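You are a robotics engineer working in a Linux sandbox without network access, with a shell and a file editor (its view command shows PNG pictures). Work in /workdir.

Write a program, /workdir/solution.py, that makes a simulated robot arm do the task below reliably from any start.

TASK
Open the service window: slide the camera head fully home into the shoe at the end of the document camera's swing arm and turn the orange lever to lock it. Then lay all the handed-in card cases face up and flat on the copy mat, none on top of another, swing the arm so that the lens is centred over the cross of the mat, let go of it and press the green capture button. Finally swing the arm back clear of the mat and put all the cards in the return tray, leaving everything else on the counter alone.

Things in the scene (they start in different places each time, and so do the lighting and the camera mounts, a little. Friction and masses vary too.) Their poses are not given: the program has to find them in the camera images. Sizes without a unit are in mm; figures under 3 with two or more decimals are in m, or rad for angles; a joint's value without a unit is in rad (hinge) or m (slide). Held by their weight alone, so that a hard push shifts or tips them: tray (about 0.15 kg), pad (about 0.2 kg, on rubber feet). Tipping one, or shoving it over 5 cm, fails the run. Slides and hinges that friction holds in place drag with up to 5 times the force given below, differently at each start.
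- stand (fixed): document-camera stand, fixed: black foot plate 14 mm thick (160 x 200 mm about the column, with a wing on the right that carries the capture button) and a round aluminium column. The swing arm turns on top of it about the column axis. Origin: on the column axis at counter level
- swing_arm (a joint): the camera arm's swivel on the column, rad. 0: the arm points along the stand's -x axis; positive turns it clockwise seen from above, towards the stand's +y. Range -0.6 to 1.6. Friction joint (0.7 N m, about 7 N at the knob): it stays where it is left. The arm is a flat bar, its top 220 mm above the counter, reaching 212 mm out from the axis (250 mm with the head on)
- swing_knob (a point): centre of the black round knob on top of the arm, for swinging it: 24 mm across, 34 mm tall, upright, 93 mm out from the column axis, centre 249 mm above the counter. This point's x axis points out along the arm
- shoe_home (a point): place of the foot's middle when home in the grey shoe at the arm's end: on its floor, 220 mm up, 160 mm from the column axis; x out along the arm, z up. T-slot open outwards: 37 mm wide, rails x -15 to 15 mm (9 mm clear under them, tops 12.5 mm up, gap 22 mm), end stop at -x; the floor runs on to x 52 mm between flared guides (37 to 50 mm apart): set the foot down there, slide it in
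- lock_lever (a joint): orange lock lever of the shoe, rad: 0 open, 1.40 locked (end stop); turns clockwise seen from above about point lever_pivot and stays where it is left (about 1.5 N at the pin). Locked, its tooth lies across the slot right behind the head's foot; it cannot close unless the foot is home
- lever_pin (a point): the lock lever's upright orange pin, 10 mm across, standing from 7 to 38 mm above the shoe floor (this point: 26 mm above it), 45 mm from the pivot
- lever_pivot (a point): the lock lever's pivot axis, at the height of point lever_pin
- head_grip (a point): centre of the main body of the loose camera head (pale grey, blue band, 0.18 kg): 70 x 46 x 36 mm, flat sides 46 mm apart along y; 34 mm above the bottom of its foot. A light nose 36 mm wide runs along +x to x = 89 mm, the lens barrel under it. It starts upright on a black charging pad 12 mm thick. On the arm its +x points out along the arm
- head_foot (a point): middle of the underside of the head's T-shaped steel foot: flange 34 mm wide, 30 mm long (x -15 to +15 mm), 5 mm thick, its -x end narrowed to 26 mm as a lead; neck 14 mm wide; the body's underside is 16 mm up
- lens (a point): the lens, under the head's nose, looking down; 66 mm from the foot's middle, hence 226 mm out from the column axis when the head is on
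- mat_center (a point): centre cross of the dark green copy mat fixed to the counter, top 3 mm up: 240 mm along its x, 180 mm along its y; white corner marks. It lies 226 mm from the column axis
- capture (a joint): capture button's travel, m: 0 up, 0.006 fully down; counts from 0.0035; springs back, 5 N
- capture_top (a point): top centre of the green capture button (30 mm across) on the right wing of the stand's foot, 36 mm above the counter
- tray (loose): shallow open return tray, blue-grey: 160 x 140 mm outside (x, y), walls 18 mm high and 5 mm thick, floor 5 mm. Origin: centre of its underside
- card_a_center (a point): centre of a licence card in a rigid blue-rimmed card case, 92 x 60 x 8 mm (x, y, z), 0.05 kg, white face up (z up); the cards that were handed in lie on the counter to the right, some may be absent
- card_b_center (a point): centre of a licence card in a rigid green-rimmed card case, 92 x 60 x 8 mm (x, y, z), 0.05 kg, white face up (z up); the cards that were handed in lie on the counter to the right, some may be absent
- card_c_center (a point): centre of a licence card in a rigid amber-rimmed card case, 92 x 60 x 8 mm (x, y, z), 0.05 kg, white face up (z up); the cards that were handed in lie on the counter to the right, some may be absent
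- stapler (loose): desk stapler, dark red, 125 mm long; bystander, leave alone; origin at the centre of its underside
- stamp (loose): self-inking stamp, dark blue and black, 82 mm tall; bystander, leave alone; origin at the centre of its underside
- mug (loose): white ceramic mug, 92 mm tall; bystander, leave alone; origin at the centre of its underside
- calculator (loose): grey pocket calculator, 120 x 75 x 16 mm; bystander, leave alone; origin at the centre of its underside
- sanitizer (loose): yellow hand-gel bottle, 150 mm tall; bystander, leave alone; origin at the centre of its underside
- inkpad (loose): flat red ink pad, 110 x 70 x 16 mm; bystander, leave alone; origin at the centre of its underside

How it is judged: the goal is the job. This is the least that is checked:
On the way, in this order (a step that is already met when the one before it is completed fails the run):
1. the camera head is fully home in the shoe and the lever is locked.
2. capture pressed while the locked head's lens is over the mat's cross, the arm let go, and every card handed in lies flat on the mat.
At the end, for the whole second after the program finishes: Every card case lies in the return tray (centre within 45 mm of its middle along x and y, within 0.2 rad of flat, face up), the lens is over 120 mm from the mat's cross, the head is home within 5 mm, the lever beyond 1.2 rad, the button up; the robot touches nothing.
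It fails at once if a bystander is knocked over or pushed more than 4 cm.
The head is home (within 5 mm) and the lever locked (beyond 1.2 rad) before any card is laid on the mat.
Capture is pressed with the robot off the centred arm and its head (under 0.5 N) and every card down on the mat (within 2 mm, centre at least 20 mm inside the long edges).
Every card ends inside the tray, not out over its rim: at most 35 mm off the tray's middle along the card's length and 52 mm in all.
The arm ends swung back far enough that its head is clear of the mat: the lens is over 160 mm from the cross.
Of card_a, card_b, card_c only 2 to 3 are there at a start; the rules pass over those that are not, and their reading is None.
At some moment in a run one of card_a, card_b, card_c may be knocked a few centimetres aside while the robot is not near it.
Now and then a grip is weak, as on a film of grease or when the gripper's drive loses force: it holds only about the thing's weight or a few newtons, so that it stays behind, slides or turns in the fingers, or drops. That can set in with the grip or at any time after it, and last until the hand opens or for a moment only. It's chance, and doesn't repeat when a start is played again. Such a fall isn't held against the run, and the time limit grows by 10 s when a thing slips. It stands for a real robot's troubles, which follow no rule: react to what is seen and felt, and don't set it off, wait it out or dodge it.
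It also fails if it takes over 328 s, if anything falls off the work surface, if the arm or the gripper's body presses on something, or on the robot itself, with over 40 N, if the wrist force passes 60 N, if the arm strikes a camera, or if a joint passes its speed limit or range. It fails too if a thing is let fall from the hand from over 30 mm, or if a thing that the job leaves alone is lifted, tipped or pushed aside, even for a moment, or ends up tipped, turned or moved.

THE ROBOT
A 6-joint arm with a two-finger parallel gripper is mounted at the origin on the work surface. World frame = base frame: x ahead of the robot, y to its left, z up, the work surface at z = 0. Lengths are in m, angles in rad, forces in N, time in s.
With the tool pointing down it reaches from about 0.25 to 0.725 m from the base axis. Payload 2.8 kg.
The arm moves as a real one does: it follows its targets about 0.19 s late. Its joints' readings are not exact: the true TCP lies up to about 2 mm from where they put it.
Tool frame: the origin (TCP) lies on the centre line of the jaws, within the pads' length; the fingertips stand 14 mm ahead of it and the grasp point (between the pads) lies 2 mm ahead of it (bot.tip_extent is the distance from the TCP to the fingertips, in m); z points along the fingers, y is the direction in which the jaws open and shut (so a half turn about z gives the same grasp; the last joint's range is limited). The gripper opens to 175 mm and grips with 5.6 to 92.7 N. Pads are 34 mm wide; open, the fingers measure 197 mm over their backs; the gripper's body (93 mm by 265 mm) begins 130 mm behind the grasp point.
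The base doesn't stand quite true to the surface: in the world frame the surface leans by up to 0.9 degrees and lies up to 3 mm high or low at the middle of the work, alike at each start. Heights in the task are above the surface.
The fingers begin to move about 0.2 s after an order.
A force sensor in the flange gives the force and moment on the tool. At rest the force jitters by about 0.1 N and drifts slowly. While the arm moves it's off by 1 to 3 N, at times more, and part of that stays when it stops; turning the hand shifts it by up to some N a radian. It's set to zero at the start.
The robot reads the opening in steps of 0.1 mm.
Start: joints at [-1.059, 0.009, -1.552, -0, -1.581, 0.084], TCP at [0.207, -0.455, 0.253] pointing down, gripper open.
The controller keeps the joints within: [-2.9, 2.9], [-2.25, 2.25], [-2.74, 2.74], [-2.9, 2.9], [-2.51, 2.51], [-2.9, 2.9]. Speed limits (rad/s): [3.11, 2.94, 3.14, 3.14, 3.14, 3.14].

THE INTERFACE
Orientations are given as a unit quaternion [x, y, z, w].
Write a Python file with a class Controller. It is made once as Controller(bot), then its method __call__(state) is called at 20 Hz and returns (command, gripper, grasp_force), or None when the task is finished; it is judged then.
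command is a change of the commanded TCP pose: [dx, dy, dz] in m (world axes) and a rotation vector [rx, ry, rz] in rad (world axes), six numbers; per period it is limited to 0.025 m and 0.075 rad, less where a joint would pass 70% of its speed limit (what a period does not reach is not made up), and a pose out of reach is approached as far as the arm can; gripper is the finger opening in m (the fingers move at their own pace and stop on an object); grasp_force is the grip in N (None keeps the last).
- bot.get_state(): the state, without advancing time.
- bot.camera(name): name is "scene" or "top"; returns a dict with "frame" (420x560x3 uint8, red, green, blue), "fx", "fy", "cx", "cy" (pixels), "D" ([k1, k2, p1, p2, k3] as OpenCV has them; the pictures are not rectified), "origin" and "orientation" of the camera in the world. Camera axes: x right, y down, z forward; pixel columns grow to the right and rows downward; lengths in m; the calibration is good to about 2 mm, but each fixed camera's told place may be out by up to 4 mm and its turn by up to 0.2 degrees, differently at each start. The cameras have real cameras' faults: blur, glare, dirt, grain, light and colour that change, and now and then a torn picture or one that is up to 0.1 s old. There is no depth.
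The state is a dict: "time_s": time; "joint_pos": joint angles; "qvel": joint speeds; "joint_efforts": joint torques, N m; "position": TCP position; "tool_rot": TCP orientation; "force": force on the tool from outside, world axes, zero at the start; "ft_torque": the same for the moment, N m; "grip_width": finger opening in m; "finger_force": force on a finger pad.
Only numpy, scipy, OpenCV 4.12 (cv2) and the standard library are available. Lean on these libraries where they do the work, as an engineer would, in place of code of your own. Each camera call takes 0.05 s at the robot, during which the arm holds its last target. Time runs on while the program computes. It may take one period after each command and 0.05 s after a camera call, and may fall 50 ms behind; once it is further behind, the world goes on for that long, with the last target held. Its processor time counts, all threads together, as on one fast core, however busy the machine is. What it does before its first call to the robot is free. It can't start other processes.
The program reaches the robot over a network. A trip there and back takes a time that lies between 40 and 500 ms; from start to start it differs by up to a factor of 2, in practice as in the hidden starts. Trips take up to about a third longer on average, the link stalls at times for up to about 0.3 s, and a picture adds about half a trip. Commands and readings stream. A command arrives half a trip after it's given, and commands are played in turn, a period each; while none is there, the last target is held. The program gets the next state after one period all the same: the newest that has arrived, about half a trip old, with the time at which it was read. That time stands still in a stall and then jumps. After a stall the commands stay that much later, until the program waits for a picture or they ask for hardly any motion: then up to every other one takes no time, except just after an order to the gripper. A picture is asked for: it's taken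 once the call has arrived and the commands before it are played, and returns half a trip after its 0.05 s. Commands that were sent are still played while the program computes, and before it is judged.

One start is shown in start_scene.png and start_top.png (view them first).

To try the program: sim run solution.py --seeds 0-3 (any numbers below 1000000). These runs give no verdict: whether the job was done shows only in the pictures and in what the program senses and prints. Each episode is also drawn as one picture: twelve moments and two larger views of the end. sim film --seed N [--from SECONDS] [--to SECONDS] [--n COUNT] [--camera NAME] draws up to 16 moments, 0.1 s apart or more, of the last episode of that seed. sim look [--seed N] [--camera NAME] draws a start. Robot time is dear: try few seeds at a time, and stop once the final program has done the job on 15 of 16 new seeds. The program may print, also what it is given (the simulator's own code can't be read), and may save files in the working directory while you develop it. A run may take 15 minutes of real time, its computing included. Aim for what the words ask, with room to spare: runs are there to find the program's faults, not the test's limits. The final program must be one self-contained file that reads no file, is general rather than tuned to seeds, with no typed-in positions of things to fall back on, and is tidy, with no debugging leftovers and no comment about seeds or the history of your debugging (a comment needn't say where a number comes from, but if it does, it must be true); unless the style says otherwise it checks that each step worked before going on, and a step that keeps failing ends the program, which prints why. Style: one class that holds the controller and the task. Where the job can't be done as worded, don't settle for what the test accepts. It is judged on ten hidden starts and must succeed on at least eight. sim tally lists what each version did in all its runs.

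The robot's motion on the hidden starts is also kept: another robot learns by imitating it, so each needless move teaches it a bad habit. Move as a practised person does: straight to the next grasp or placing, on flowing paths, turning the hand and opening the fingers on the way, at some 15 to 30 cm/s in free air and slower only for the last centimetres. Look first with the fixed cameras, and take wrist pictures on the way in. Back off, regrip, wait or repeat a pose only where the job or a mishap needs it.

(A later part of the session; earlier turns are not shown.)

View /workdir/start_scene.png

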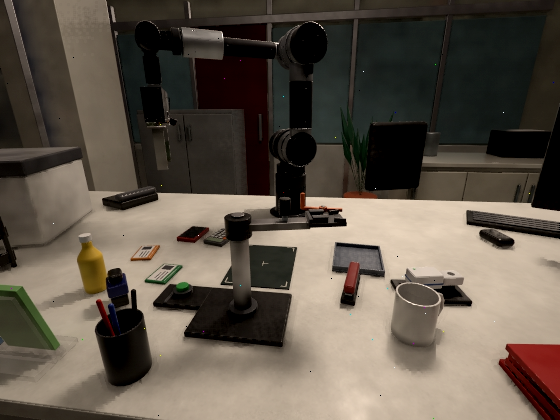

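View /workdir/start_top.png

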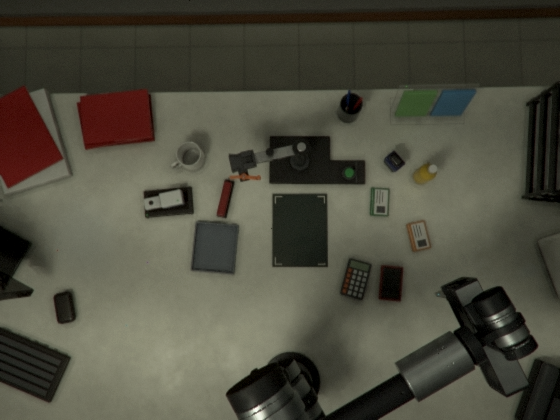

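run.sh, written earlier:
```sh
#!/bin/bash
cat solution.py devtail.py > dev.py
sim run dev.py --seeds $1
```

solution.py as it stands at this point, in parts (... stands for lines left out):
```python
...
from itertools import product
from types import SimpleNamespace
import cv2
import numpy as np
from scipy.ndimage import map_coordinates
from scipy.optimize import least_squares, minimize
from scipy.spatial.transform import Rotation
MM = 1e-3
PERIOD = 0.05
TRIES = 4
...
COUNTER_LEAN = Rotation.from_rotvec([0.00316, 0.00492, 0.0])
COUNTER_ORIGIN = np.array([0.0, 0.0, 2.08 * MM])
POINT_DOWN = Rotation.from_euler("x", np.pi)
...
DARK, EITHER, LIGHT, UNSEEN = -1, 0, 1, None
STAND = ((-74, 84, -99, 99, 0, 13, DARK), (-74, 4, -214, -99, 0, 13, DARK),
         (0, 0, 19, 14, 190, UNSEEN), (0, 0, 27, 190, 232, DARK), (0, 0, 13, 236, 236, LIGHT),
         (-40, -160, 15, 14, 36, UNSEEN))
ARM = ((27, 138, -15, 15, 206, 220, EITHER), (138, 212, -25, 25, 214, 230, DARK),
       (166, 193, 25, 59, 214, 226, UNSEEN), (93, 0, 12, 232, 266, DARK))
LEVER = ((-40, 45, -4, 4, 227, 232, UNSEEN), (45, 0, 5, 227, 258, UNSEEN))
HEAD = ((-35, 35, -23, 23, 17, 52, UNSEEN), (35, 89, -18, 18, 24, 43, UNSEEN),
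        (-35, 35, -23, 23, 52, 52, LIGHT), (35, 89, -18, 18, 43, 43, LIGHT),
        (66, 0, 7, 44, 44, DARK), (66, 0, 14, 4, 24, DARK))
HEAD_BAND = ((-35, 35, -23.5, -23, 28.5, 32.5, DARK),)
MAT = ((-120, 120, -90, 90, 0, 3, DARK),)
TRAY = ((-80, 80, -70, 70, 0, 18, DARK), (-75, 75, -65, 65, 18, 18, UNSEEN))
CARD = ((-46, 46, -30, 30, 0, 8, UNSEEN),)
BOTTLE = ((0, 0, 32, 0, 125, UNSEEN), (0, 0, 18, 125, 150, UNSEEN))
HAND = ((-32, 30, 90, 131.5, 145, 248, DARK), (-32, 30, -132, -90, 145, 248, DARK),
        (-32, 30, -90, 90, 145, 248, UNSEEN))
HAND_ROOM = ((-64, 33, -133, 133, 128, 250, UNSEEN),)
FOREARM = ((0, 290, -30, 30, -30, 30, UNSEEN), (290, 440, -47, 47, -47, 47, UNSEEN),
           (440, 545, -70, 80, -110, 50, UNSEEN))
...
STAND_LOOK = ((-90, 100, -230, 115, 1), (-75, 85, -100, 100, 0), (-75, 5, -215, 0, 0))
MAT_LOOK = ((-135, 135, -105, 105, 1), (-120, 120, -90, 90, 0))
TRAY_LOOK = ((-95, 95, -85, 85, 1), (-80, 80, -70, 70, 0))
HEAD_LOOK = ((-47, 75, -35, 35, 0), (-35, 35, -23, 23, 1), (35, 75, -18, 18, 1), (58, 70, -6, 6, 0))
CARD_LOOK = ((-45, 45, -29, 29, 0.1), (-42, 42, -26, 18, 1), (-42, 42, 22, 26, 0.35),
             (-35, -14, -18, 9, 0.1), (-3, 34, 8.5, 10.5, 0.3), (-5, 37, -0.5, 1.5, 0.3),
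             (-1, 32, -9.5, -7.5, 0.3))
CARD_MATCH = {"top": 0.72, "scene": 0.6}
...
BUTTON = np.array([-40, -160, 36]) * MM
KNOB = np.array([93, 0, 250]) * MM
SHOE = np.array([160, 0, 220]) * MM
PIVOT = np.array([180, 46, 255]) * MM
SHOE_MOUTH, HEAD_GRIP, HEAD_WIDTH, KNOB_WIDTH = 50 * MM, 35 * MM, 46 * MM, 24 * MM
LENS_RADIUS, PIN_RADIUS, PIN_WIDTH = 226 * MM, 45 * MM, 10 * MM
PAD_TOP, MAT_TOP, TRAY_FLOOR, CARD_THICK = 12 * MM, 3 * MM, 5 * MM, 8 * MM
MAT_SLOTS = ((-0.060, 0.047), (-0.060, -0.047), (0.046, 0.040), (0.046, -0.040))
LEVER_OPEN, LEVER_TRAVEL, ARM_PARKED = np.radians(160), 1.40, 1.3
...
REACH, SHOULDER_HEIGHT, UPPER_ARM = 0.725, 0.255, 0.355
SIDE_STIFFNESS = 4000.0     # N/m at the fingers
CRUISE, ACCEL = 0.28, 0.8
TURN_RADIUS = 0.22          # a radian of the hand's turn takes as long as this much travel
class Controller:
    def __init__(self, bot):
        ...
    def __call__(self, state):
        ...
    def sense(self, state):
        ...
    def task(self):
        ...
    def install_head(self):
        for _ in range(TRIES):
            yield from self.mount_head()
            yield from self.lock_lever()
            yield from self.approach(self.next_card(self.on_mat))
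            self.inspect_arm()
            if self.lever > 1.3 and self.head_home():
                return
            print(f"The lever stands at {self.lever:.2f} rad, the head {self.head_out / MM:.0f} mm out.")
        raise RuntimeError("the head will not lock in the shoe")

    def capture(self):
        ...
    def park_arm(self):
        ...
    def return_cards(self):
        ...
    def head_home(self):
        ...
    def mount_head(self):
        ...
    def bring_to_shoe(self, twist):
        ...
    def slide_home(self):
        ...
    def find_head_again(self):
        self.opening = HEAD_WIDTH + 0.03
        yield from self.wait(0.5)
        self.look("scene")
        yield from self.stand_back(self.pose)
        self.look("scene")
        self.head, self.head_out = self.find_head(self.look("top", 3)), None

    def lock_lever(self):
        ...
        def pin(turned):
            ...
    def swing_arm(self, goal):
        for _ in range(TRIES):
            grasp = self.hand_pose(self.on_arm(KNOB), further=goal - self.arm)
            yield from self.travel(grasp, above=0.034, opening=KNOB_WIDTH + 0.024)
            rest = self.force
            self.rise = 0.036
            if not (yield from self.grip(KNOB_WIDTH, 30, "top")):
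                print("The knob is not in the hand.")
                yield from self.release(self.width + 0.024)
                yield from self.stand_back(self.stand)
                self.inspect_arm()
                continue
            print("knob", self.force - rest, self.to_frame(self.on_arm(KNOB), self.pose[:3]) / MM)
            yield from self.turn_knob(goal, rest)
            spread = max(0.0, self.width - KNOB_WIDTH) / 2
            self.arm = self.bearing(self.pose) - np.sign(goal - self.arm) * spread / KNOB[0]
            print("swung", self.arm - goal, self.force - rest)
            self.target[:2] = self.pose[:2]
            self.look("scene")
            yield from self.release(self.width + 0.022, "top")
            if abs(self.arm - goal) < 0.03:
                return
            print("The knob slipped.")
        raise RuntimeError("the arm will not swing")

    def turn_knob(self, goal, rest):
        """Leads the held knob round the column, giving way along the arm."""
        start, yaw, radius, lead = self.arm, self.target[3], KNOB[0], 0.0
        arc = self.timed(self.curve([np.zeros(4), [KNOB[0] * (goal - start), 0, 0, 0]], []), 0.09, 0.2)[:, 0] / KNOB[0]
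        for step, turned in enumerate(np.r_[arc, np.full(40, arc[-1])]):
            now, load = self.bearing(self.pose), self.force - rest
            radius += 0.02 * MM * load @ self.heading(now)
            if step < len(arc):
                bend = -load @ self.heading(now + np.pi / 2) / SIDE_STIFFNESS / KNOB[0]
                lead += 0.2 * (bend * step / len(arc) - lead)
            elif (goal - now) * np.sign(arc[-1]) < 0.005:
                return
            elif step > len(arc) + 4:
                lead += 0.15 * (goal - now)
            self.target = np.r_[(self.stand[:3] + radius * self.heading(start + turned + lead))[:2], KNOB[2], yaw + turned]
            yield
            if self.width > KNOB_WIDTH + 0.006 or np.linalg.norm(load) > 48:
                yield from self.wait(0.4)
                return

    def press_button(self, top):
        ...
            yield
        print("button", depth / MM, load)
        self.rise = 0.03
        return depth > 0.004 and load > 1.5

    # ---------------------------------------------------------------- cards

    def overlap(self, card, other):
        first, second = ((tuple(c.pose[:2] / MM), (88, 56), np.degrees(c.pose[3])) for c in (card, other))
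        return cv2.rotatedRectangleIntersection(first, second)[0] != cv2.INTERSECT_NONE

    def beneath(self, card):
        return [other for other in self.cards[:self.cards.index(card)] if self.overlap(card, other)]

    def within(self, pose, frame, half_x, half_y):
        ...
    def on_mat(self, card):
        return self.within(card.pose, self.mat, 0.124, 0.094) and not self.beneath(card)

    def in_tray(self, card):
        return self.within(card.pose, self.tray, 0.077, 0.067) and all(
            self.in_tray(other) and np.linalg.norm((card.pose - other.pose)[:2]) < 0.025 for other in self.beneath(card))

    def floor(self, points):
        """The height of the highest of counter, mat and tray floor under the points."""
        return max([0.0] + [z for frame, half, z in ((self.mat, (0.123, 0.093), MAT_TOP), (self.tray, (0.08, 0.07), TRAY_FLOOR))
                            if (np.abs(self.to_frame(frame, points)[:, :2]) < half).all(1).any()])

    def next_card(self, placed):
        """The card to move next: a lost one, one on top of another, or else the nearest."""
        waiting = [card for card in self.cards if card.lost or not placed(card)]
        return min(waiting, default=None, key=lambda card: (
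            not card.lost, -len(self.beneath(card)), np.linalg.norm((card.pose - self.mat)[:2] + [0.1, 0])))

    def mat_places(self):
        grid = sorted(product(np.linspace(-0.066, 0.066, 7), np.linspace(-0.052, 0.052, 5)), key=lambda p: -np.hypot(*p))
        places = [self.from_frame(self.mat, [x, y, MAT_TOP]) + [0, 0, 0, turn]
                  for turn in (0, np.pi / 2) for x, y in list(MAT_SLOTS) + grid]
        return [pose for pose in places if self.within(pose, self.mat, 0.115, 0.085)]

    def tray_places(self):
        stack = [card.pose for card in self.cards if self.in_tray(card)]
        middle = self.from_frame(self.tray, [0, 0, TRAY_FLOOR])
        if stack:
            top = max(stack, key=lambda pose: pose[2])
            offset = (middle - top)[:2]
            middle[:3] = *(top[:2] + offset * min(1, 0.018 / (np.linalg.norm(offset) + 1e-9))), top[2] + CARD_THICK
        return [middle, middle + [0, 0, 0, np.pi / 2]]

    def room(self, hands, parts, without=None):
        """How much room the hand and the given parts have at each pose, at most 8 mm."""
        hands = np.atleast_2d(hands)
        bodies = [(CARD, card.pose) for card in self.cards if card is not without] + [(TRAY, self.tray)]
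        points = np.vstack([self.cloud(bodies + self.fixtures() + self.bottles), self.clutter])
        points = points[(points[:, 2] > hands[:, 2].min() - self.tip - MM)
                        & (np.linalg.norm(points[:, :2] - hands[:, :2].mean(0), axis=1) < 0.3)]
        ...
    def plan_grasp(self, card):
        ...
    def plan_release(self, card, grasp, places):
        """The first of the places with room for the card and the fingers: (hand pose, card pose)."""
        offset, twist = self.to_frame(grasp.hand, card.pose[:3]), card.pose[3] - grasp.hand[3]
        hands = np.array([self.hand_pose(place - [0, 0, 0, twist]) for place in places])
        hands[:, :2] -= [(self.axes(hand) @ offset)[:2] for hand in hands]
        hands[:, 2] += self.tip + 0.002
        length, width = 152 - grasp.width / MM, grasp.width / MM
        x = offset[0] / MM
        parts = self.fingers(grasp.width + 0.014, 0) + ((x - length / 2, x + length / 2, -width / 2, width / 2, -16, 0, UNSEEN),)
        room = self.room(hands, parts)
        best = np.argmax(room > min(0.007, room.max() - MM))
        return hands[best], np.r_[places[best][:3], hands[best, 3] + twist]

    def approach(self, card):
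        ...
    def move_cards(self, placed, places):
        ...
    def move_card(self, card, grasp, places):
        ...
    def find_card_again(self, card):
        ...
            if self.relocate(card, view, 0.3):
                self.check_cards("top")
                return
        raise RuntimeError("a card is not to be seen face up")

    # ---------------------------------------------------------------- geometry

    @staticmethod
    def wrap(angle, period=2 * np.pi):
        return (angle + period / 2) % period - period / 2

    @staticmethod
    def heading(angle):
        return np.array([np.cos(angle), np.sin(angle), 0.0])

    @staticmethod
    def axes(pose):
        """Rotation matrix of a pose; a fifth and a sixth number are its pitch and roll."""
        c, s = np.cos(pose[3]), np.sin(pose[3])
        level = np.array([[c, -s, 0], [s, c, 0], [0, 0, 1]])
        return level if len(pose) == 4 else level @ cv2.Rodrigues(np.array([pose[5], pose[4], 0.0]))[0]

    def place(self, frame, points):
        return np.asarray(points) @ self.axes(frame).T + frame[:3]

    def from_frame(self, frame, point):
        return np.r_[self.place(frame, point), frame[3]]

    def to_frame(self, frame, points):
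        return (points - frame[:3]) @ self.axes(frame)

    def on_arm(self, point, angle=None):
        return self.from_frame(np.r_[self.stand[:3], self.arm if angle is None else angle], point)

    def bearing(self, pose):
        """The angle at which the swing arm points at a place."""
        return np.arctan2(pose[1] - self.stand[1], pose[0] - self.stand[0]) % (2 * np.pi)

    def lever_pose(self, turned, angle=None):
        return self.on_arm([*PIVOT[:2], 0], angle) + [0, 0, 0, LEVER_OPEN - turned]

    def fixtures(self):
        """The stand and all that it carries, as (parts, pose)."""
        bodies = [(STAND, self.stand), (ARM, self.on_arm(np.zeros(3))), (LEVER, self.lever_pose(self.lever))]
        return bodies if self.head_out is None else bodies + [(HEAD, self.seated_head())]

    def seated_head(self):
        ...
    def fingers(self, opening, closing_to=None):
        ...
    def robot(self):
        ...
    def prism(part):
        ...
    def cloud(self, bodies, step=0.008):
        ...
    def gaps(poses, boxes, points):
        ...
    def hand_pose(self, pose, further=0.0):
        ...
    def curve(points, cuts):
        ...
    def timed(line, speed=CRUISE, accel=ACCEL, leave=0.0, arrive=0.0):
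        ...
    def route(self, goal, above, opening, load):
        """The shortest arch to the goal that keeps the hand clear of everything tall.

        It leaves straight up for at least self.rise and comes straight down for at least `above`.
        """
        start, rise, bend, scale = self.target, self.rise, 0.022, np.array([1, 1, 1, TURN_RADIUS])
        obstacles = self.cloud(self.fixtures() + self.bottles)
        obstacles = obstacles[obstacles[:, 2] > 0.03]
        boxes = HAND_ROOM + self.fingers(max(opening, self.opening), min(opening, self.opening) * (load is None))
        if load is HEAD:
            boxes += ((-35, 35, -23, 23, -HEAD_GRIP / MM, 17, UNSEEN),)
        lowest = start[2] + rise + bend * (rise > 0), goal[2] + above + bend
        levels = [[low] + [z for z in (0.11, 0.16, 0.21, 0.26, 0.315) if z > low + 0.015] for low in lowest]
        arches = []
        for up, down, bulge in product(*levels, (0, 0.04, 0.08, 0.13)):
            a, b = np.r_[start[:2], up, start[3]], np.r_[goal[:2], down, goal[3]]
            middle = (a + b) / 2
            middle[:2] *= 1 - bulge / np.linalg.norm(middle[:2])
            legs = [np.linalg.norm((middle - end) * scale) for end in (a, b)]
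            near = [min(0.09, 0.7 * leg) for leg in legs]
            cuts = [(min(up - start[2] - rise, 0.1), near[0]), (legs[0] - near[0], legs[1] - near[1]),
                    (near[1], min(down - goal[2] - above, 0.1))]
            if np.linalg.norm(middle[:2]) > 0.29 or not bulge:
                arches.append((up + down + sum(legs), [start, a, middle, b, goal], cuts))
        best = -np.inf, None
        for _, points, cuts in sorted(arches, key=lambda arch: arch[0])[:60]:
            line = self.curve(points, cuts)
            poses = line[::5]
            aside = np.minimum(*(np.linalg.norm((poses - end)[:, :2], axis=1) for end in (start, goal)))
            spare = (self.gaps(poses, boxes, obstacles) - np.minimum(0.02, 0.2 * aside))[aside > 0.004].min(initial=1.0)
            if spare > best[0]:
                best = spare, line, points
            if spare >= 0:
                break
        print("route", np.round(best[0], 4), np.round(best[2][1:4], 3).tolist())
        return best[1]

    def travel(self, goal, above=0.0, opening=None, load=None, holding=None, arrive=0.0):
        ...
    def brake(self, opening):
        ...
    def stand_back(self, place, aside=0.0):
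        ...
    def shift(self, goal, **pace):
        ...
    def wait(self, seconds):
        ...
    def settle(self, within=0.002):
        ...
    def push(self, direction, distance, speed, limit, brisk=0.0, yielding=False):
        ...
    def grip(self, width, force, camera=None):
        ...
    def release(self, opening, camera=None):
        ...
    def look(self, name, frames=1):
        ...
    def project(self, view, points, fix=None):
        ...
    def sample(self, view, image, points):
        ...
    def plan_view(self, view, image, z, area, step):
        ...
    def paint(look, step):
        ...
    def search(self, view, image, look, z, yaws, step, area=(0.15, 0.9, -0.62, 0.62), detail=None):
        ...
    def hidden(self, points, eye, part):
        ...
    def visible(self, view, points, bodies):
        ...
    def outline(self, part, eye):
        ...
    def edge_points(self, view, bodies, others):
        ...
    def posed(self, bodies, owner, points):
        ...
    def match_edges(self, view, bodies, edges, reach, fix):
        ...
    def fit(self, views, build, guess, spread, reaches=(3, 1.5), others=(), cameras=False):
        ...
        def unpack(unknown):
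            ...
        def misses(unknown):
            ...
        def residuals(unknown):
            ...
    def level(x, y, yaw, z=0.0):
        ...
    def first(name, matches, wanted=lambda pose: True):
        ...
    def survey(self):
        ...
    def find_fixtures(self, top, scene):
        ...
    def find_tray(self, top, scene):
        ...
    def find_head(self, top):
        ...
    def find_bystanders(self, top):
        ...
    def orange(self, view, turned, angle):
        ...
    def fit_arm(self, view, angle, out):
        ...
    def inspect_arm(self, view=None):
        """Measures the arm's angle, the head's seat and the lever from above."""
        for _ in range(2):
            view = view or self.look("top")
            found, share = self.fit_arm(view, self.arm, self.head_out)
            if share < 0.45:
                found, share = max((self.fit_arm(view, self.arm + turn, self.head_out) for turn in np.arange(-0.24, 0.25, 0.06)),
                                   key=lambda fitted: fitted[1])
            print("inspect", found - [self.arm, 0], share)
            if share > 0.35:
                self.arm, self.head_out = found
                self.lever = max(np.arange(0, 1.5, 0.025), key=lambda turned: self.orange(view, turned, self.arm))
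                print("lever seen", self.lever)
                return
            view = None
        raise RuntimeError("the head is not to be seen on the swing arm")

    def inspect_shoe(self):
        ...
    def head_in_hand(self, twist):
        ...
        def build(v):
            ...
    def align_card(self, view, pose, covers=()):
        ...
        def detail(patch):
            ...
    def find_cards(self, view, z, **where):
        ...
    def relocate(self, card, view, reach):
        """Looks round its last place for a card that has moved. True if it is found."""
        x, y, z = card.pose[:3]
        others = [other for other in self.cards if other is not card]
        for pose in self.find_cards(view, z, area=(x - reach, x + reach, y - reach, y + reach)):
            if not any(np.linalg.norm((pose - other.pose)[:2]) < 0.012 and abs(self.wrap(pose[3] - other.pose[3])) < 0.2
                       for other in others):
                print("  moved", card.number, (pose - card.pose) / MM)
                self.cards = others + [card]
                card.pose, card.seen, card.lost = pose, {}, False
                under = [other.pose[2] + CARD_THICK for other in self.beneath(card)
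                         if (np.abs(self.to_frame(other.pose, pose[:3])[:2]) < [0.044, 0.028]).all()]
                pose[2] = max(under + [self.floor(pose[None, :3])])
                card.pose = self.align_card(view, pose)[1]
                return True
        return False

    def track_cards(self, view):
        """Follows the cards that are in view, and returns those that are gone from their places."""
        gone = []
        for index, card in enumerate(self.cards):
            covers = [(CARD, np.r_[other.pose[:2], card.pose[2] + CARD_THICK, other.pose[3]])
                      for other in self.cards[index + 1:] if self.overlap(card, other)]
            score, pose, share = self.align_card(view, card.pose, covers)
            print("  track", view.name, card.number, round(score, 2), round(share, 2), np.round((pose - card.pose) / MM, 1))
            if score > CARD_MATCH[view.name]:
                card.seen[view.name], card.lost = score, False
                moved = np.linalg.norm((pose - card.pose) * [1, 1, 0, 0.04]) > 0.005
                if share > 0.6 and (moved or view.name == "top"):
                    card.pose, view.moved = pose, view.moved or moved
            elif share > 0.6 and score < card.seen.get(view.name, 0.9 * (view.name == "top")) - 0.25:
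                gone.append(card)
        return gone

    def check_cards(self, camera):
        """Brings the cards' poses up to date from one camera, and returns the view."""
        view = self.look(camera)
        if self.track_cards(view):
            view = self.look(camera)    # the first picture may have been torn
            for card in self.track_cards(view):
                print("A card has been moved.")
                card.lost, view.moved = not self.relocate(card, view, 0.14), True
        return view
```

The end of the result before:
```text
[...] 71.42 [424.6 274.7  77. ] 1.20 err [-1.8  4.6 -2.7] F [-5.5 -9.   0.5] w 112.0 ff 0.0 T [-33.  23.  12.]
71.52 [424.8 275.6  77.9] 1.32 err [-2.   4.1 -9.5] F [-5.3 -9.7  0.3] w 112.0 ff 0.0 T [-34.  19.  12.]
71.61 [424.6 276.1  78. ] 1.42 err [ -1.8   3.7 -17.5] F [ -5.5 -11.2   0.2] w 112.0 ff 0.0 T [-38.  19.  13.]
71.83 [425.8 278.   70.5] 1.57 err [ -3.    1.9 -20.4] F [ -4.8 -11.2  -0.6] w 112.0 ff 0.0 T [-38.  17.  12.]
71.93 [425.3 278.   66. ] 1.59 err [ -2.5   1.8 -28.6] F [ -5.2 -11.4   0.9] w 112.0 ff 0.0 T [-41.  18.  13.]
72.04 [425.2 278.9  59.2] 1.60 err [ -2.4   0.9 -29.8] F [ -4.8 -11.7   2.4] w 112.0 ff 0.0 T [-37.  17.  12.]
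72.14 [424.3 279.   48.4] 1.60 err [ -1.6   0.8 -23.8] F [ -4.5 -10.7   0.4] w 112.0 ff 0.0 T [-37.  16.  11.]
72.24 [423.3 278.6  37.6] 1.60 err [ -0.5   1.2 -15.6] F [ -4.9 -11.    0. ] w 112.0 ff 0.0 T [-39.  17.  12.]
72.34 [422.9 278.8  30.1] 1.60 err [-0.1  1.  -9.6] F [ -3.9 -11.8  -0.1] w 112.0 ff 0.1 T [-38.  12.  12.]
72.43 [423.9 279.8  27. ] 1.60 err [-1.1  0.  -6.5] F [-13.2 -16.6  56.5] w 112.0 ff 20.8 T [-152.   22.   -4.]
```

```bash
cd /workdir; cat > ed.py <<'E'
def edit(pairs, fn='solution.py'):
    s=open(fn).read()
    for a,b in pairs:
        if isinstance(a,tuple):
            i=s.index(a[0]); j=s.index(a[1],i); s=s[:i]+b+s[j:]
        else:
            assert s.count(a)==1,(s.count(a),a); s=s.replace(a,b)
    open(fn,'w').write(s)
E
python3 - <<'E'
from ed import edit
edit([
("CARD = ((-46, 46, -30, 30, 0, 8, UNSEEN),)","CARD = ((-46, 46, -30, 30, 0, 8, UNSEEN), (-30, 30, -10, 10, 8, 8, UNSEEN))"),
(("    def overlap(self","    def floor("),'''    @staticmethod
    def overlap(pose, other):
        first, second = ((tuple(p[:2] / MM), (88, 56), np.degrees(p[3])) for p in (pose, other))
        return cv2.rotatedRectangleIntersection(first, second)[0] != cv2.INTERSECT_NONE

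    def carries(self, lower, pose):
        """Whether a card at the pose has its middle well over the lower one, so that it lies flat."""
        return bool((np.abs(self.to_frame(lower, pose[:3])[:2]) < [0.041, 0.025]).all())

    def beneath(self, card):
        return [other for other in self.cards[:self.cards.index(card)] if self.overlap(card.pose, other.pose)]

    def within(self, pose, frame, half_x, half_y):
        corners = self.place(pose, np.c_[self.prism(CARD[0])[0], np.zeros(4)])
        return bool((np.abs(self.to_frame(frame, corners)[:, :2]) < [half_x, half_y]).all())

    def on_mat(self, card):
        return self.within(card.pose, self.mat, 0.124, 0.094) and not self.beneath(card)

    def in_tray(self, card):
        walled_in = card.pose[2] < 0.018 and not card.fell
        along = self.to_frame(card.pose, self.tray[:3])[0]
        return (self.within(card.pose, self.tray, *((0.081, 0.071) if walled_in else (0.074, 0.064)))
                and abs(along) < 0.033 and np.abs(self.to_frame(self.tray, card.pose[:3])[:2]).max() < 0.042
                and all(self.in_tray(other) and self.carries(other.pose, card.pose) for other in self.beneath(card)))

    def blocks_tray(self, card):
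        return np.linalg.norm((card.pose - self.tray)[:2]) < 0.11 and not self.in_tray(card)

'''),
("not card.lost, -len(self.beneath(card)), np.linalg.norm((card.pose - self.mat)[:2] + [0.1, 0])))",
 "not card.lost, -len(self.beneath(card)), not self.blocks_tray(card),\n            np.linalg.norm((card.pose - self.mat)[:2] + [0.1, 0])))"),
(("    def tray_places(","    def room("),'''    def tray_places(self):
        """On the stack, as near the tray's middle as it will carry; on the mat while the tray is blocked."""
        if any(self.blocks_tray(card) for card in self.cards):
            return self.mat_places()
        middle = self.from_frame(self.tray, [0, 0, TRAY_FLOOR])
        for card in filter(self.in_tray, self.cards):
            offset = self.to_frame(card.pose, middle[:3])[:2].clip([-0.028, -0.014], [0.028, 0.014])
            middle[:3] = self.place(card.pose, [*offset, CARD_THICK])
        return [middle + [0, 0, lift, turn] for lift, turn in ((0, 0), (0, np.pi / 2), (0.006, 0))]

'''),
("""        return hands[best], np.r_[places[best][:3], hands[best, 3] + twist]
""","""        place = np.r_[places[best][:2], 0, hands[best, 3] + twist]
        place[2] = max([self.floor(place[None, :3])] + [c.pose[2] + CARD_THICK for c in self.cards if self.overlap(place, c.pose)])
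        hands[best, 2] = max(hands[best, 2], place[2] + self.tip + 0.002)
        return hands[best], place
"""),
("""                under = [other.pose[2] + CARD_THICK for other in self.beneath(card)
                         if (np.abs(self.to_frame(other.pose, pose[:3])[:2]) < [0.044, 0.028]).all()]
""","""                under = [other.pose[2] + CARD_THICK for other in self.beneath(card) if self.carries(other.pose, pose)]
"""),
("if self.overlap(card, other)]\n            score","if self.overlap(card.pose, other.pose)]\n            score"),
("""            self.inspect_arm()
            if self.lever > 1.3""","""            view = self.inspect_arm()
            self.lever = max(np.arange(0, 1.5, 0.025), key=lambda turned: self.orange(view, turned, self.arm))
            print("lever seen", self.lever)
            if self.lever > 1.3"""),
("""                self.lever = max(np.arange(0, 1.5, 0.025), key=lambda turned: self.orange(view, turned, self.arm))
                print("lever seen", self.lever)
                return
""","                return view\n"),
('''"""Measures the arm's angle, the head's seat and the lever from above."""''','''"""Measures the arm's angle and the head's seat from above, and returns the view."""'''),
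("""            self.look("scene")
            yield from self.release(self.width + 0.022""","""            yield from self.release(self.width + 0.022"""),
("self.fingers(max(opening, self.opening), min(opening, self.opening) * (load is None))","self.fingers(self.width if load else opening, 0 if load else None)"),
("(KNOB[0] * (goal - start), 0, 0, 0)" if 0 else "< 0.005:\n                return","< 0.003:\n                return"),
("lead += 0.15 * (goal - now)","lead += 0.15 * (goal - now) + 0.001 * np.sign(arc[-1])"),
])
E
./run.sh 2-5
```

```text
seed 2: ran (81.09 s, 0.85 s of it while the program computed)
  peaks (forces smoothed over 0.04 s; joint_speed as a share of its limit): {'wrist_N': 17.77, 'joint_speed': 0.37}
  printed:
    0.00 survey [ 0.705 -0.059  0.     0.065] [ 0.48  -0.082  0.     0.101] 1.935 [0.424 0.241 0.    0.156] [0.591 0.387 0.012 1.667] [array([ 0.454, -0.298,  0.   ,  0.336]), array([ 0.482, -0.419,  0.   , -0.077]), array([ 0.586, -0.295,  0.   , -0.341])] [array([ 0.666, -0.434,  0.   ,  0.   ])]
    8.57 in hand share 0.893
    8.57 in hand [-0.752  0.    -1.798] 0.015
    9.98 floor True [ 0.247 -0.743 -0.945 -0.657]
    12.03 home True -0.181 [ 0.578  0.829 36.003]
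    12.08 shoe [-0.018 -0.003] 0.694
    12.08 seen -2.838
    16.38 lever True 5.439 1.305
    18.95 inspect [-0.017 -0.001] 0.550
    18.95 lever seen 1.400
    20.37 card grip [ 0.272 -0.412  1.092  0.017] 0.060 0.008
    25.64 card grip [ 0.238 -0.369  0.956 -0.028] 0.060 0.008
    30.63 card grip [ 0.278 -0.427  1.173  0.02 ] 0.060 0.008
    31.26 The card slipped out of the hand. [ 0.48  -0.417  0.024 -0.072] [ 0.489 -0.351  0.056 -0.041]
    33.46   moved 1 [ -5.987 -29.09    0.    -10.965]
    35.87 Little room beside the card: feeling the way down.
    40.74 card grip [ 0.093 -0.328  0.566 -0.018] 0.060 0.008
    47.38 knob [-3.12  -0.109  2.31 ] [-0.038  0.809  0.891]
    50.18 swung -0.001 [-6.053 19.418  1.799]
    52.95 inspect [-0.008 -0.001] 0.699
    52.95 lens -2.084
    54.33 button 4.861 4.491
    57.67 knob [-0.798 -4.872  2.611] [-0.125  0.77   1.081]
    60.17 swung 0.001 [-16.141  -5.351   1.884]
    60.22 A card has been moved.
    60.22   moved 1 [-20.186  30.249  -0.     82.351]
    64.92 card grip [ 0.304 -0.291  1.088  0.069] 0.060 0.008
    70.38 card grip [ 0.313 -0.344  1.077  0.016] 0.060 0.008
    75.68 card grip [ 0.322 -0.265  1.111  0.012] 0.060 0.008
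    79.56 Done: the cards are captured and lie in the tray.
    log 389718
seed 3: ran (87.63 s, 0.94 s of it while the program computed)
  peaks (forces smoothed over 0.04 s; joint_speed as a share of its limit): {'wrist_N': 20.4, 'joint_speed': 0.37}
  printed:
    0.00 survey [ 0.683 -0.05   0.     0.019] [ 0.459 -0.03   0.    -0.086] 1.831 [0.423 0.265 0.    2.912] [0.57  0.367 0.012 1.447] [array([ 0.459, -0.291,  0.   ,  0.112]), array([ 0.5  , -0.417,  0.   ,  0.279]), array([ 0.578, -0.287,  0.   , -0.329])] [array([ 0.669, -0.425,  0.   ,  0.   ])]
    9.11 in hand share 0.807
    9.11 in hand [-0.112  0.    -2.027] 0.002
    10.02 floor True [ 0.094 -0.195  2.743  0.097]
    11.97 home True 1.413 [ 1.525  0.017 40.696]
    12.02 shoe [-0.02  -0.002] 0.537
    12.02 seen -1.687
    16.17 lever True 5.120 1.040
    18.80 inspect [-0.007 -0.   ] 0.728
    18.80 lever seen 1.425
    20.14 card grip [ 0.236 -0.422  1.069  0.063] 0.060 0.008
    25.59 card grip [ 0.316 -0.361  1.177 -0.006] 0.060 0.008
    25.99 The card slipped out of the hand. [ 0.564 -0.282  0.023 -0.327] [ 0.555 -0.27   0.049 -0.312]
    27.99   moved 2 [ 30.166 -22.893   0.    -15.675]
    30.36 Little room beside the card: feeling the way down.
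    35.01 card grip [ 0.089 -0.341  0.575 -0.048] 0.060 0.008
    39.24 A card has been moved.
    39.24   moved 0 [-21.201  73.909  -0.     -4.738]
    43.04 card grip [ 0.294 -0.263  1.029 -0.022] 0.059 0.008
    48.03 card grip [ 0.244 -0.449  1.186  0.075] 0.060 0.008
    54.15 knob [-2.172 -0.746  2.477] [-0.074  0.07   0.973]
    56.80 swung -0.002 [ 1.044 10.634  5.149]
    59.53 inspect [-0.007 -0.002] 0.663
    59.53 lens -1.961
    60.98 button 4.822 4.825
    64.27 knob [-0.29  -5.206  1.841] [-0.227  0.522  1.027]
    66.52 swung 0.003 [-10.362  -3.46    2.11 ]
    71.02 card grip [ 0.309 -0.288  1.084 -0.095] 0.060 0.008
    76.21 card grip [ 0.286 -0.21   1.057 -0.045] 0.060 0.008
    81.46 card grip [ 0.326 -0.286  1.126 -0.006] 0.060 0.008
    86.12 Done: the cards are captured and lie in the tray.
    log 404027
seed 4: ran (70.29 s, 0.57 s of it while the program computed)
  peaks (forces smoothed over 0.04 s; joint_speed as a share of its limit): {'wrist_N': 14.31, 'joint_speed': 0.38}
  printed:
    0.00 survey [ 0.716 -0.029  0.    -0.082] [ 0.495  0.012  0.    -0.181] 1.694 [0.435 0.247 0.    0.083] [0.577 0.396 0.012 1.604] [array([ 0.574, -0.286,  0.   ,  0.311]), array([ 0.458, -0.282,  0.   , -0.109]), array([ 0.465, -0.413,  0.   ,  0.005])] [array([ 0.663, -0.428,  0.   ,  0.   ])]
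    9.07 in hand share 0.902
    9.07 in hand [ 4.586  0.    -0.65 ] 0.013
    10.38 floor True [ 0.127 -0.283  0.052  0.037]
    12.43 home True -1.115 [-5.701 -0.095 36.804]
    12.47 shoe [-0.003 -0.001] 0.470
    12.47 seen -1.026
    16.55 lever True 3.353 1.401
    19.38 inspect [ 0.012 -0.003] 0.615
    19.38 lever seen 1.425
    20.62 card grip [ 0.281 -0.372  1.09   0.017] 0.060 0.008
    26.27 card grip [ 0.321 -0.357  1.182 -0.006] 0.060 0.008
    31.82 card grip [ 0.286 -0.432  1.182 -0.019] 0.060 0.008
    38.48 knob [-0.729 -0.91   0.469] [-0.023 -1.529  0.845]
    41.33 swung -0.003 [ 5.153 11.299 -0.09 ]
    44.08 inspect [ 0.018 -0.001] 0.701
    44.08 lens 3.417
    45.40 button 4.859 4.908
    48.66 knob [ 0.965 -2.82   1.522] [-0.2   -0.655  1.009]
    50.72 swung 0.003 [-13.406  -1.78    2.457]
    55.12 card grip [ 0.352 -0.494  1.126  0.188] 0.060 0.008
    59.99 card grip [ 0.285 -0.238  1.074  0.077] 0.060 0.008
    64.79 card grip [ 0.343 -0.296  1.124  0.027] 0.060 0.008
    68.81 Done: the cards are captured and lie in the tray.
    log 382328
seed 5: ran (69.48 s, 0.57 s of it while the program computed)
  peaks (forces smoothed over 0.04 s; joint_speed as a share of its limit): {'wrist_N': 19.53, 'joint_speed': 0.37}
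  printed:
    0.00 survey [ 0.712 -0.005  0.    -0.042] [ 0.49   0.036  0.    -0.18 ] 1.933 [0.424 0.265 0.    0.023] [0.594 0.389 0.012 1.477] [array([ 0.586, -0.293,  0.   ,  0.127]), array([ 0.451, -0.407,  0.   ,  0.262])] [array([ 0.666, -0.416,  0.   ,  0.   ])]
    9.23 in hand share 0.796
    9.23 in hand [ 1.636  0.    -1.299] 0.015
    10.59 floor True [ 0.09  -0.22  -0.487  0.02 ]
    12.59 home True 0.007 [-1.629  0.05  36.603]
    12.64 shoe [-0.009 -0.001] 0.780
    12.64 seen -0.691
    16.85 lever True 2.722 1.499
    19.69 inspect [ 0.006 -0.001] 0.641
    19.69 lever seen 1.400
    21.06 card grip [ 0.344 -0.376  1.14  -0.03 ] 0.060 0.008
    27.47 card grip [ 0.297 -0.421  1.15   0.009] 0.060 0.008
    33.93 knob [1.357 0.514 2.192] [ 0.027 -0.321  0.999]
    36.33 swung -0.002 [ 2.533 11.024  3.837]
    38.99 inspect [ 0.003 -0.   ] 0.720
    38.99 lens 0.055
    40.59 button 4.813 4.721
    43.85 knob [ 0.113 -2.256  2.505] [-0.301  0.097  1.008]
    46.15 swung 0.003 [-8.699 -2.203  1.272]
    50.62 card grip [ 0.353 -0.407  1.094  0.076] 0.060 0.008
    55.82 card grip [ 0.255 -0.266  0.975  0.009] 0.060 0.008
    56.22 The card slipped out of the hand. [ 0.439  0.091  0.026 -0.195] [ 0.439  0.111  0.055 -0.172]
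    57.82   moved 0 [ -2.014 -26.483  -0.     -4.92 ]
    59.65 Little room beside the card: feeling the way down.
    64.33 card grip [ 0.061 -0.275  0.532 -0.166] 0.060 0.008
    67.98 Done: the cards are captured and lie in the tray.
    log 390859
seed 2 drawn, picture: /workdir/pics/film_26_2.png
seed 3 drawn, picture: /workdir/pics/film_26_3.png
seed 4 drawn, picture: /workdir/pics/film_26_4.png
seed 5 drawn, picture: /workdir/pics/film_26_5.png
4 run
```

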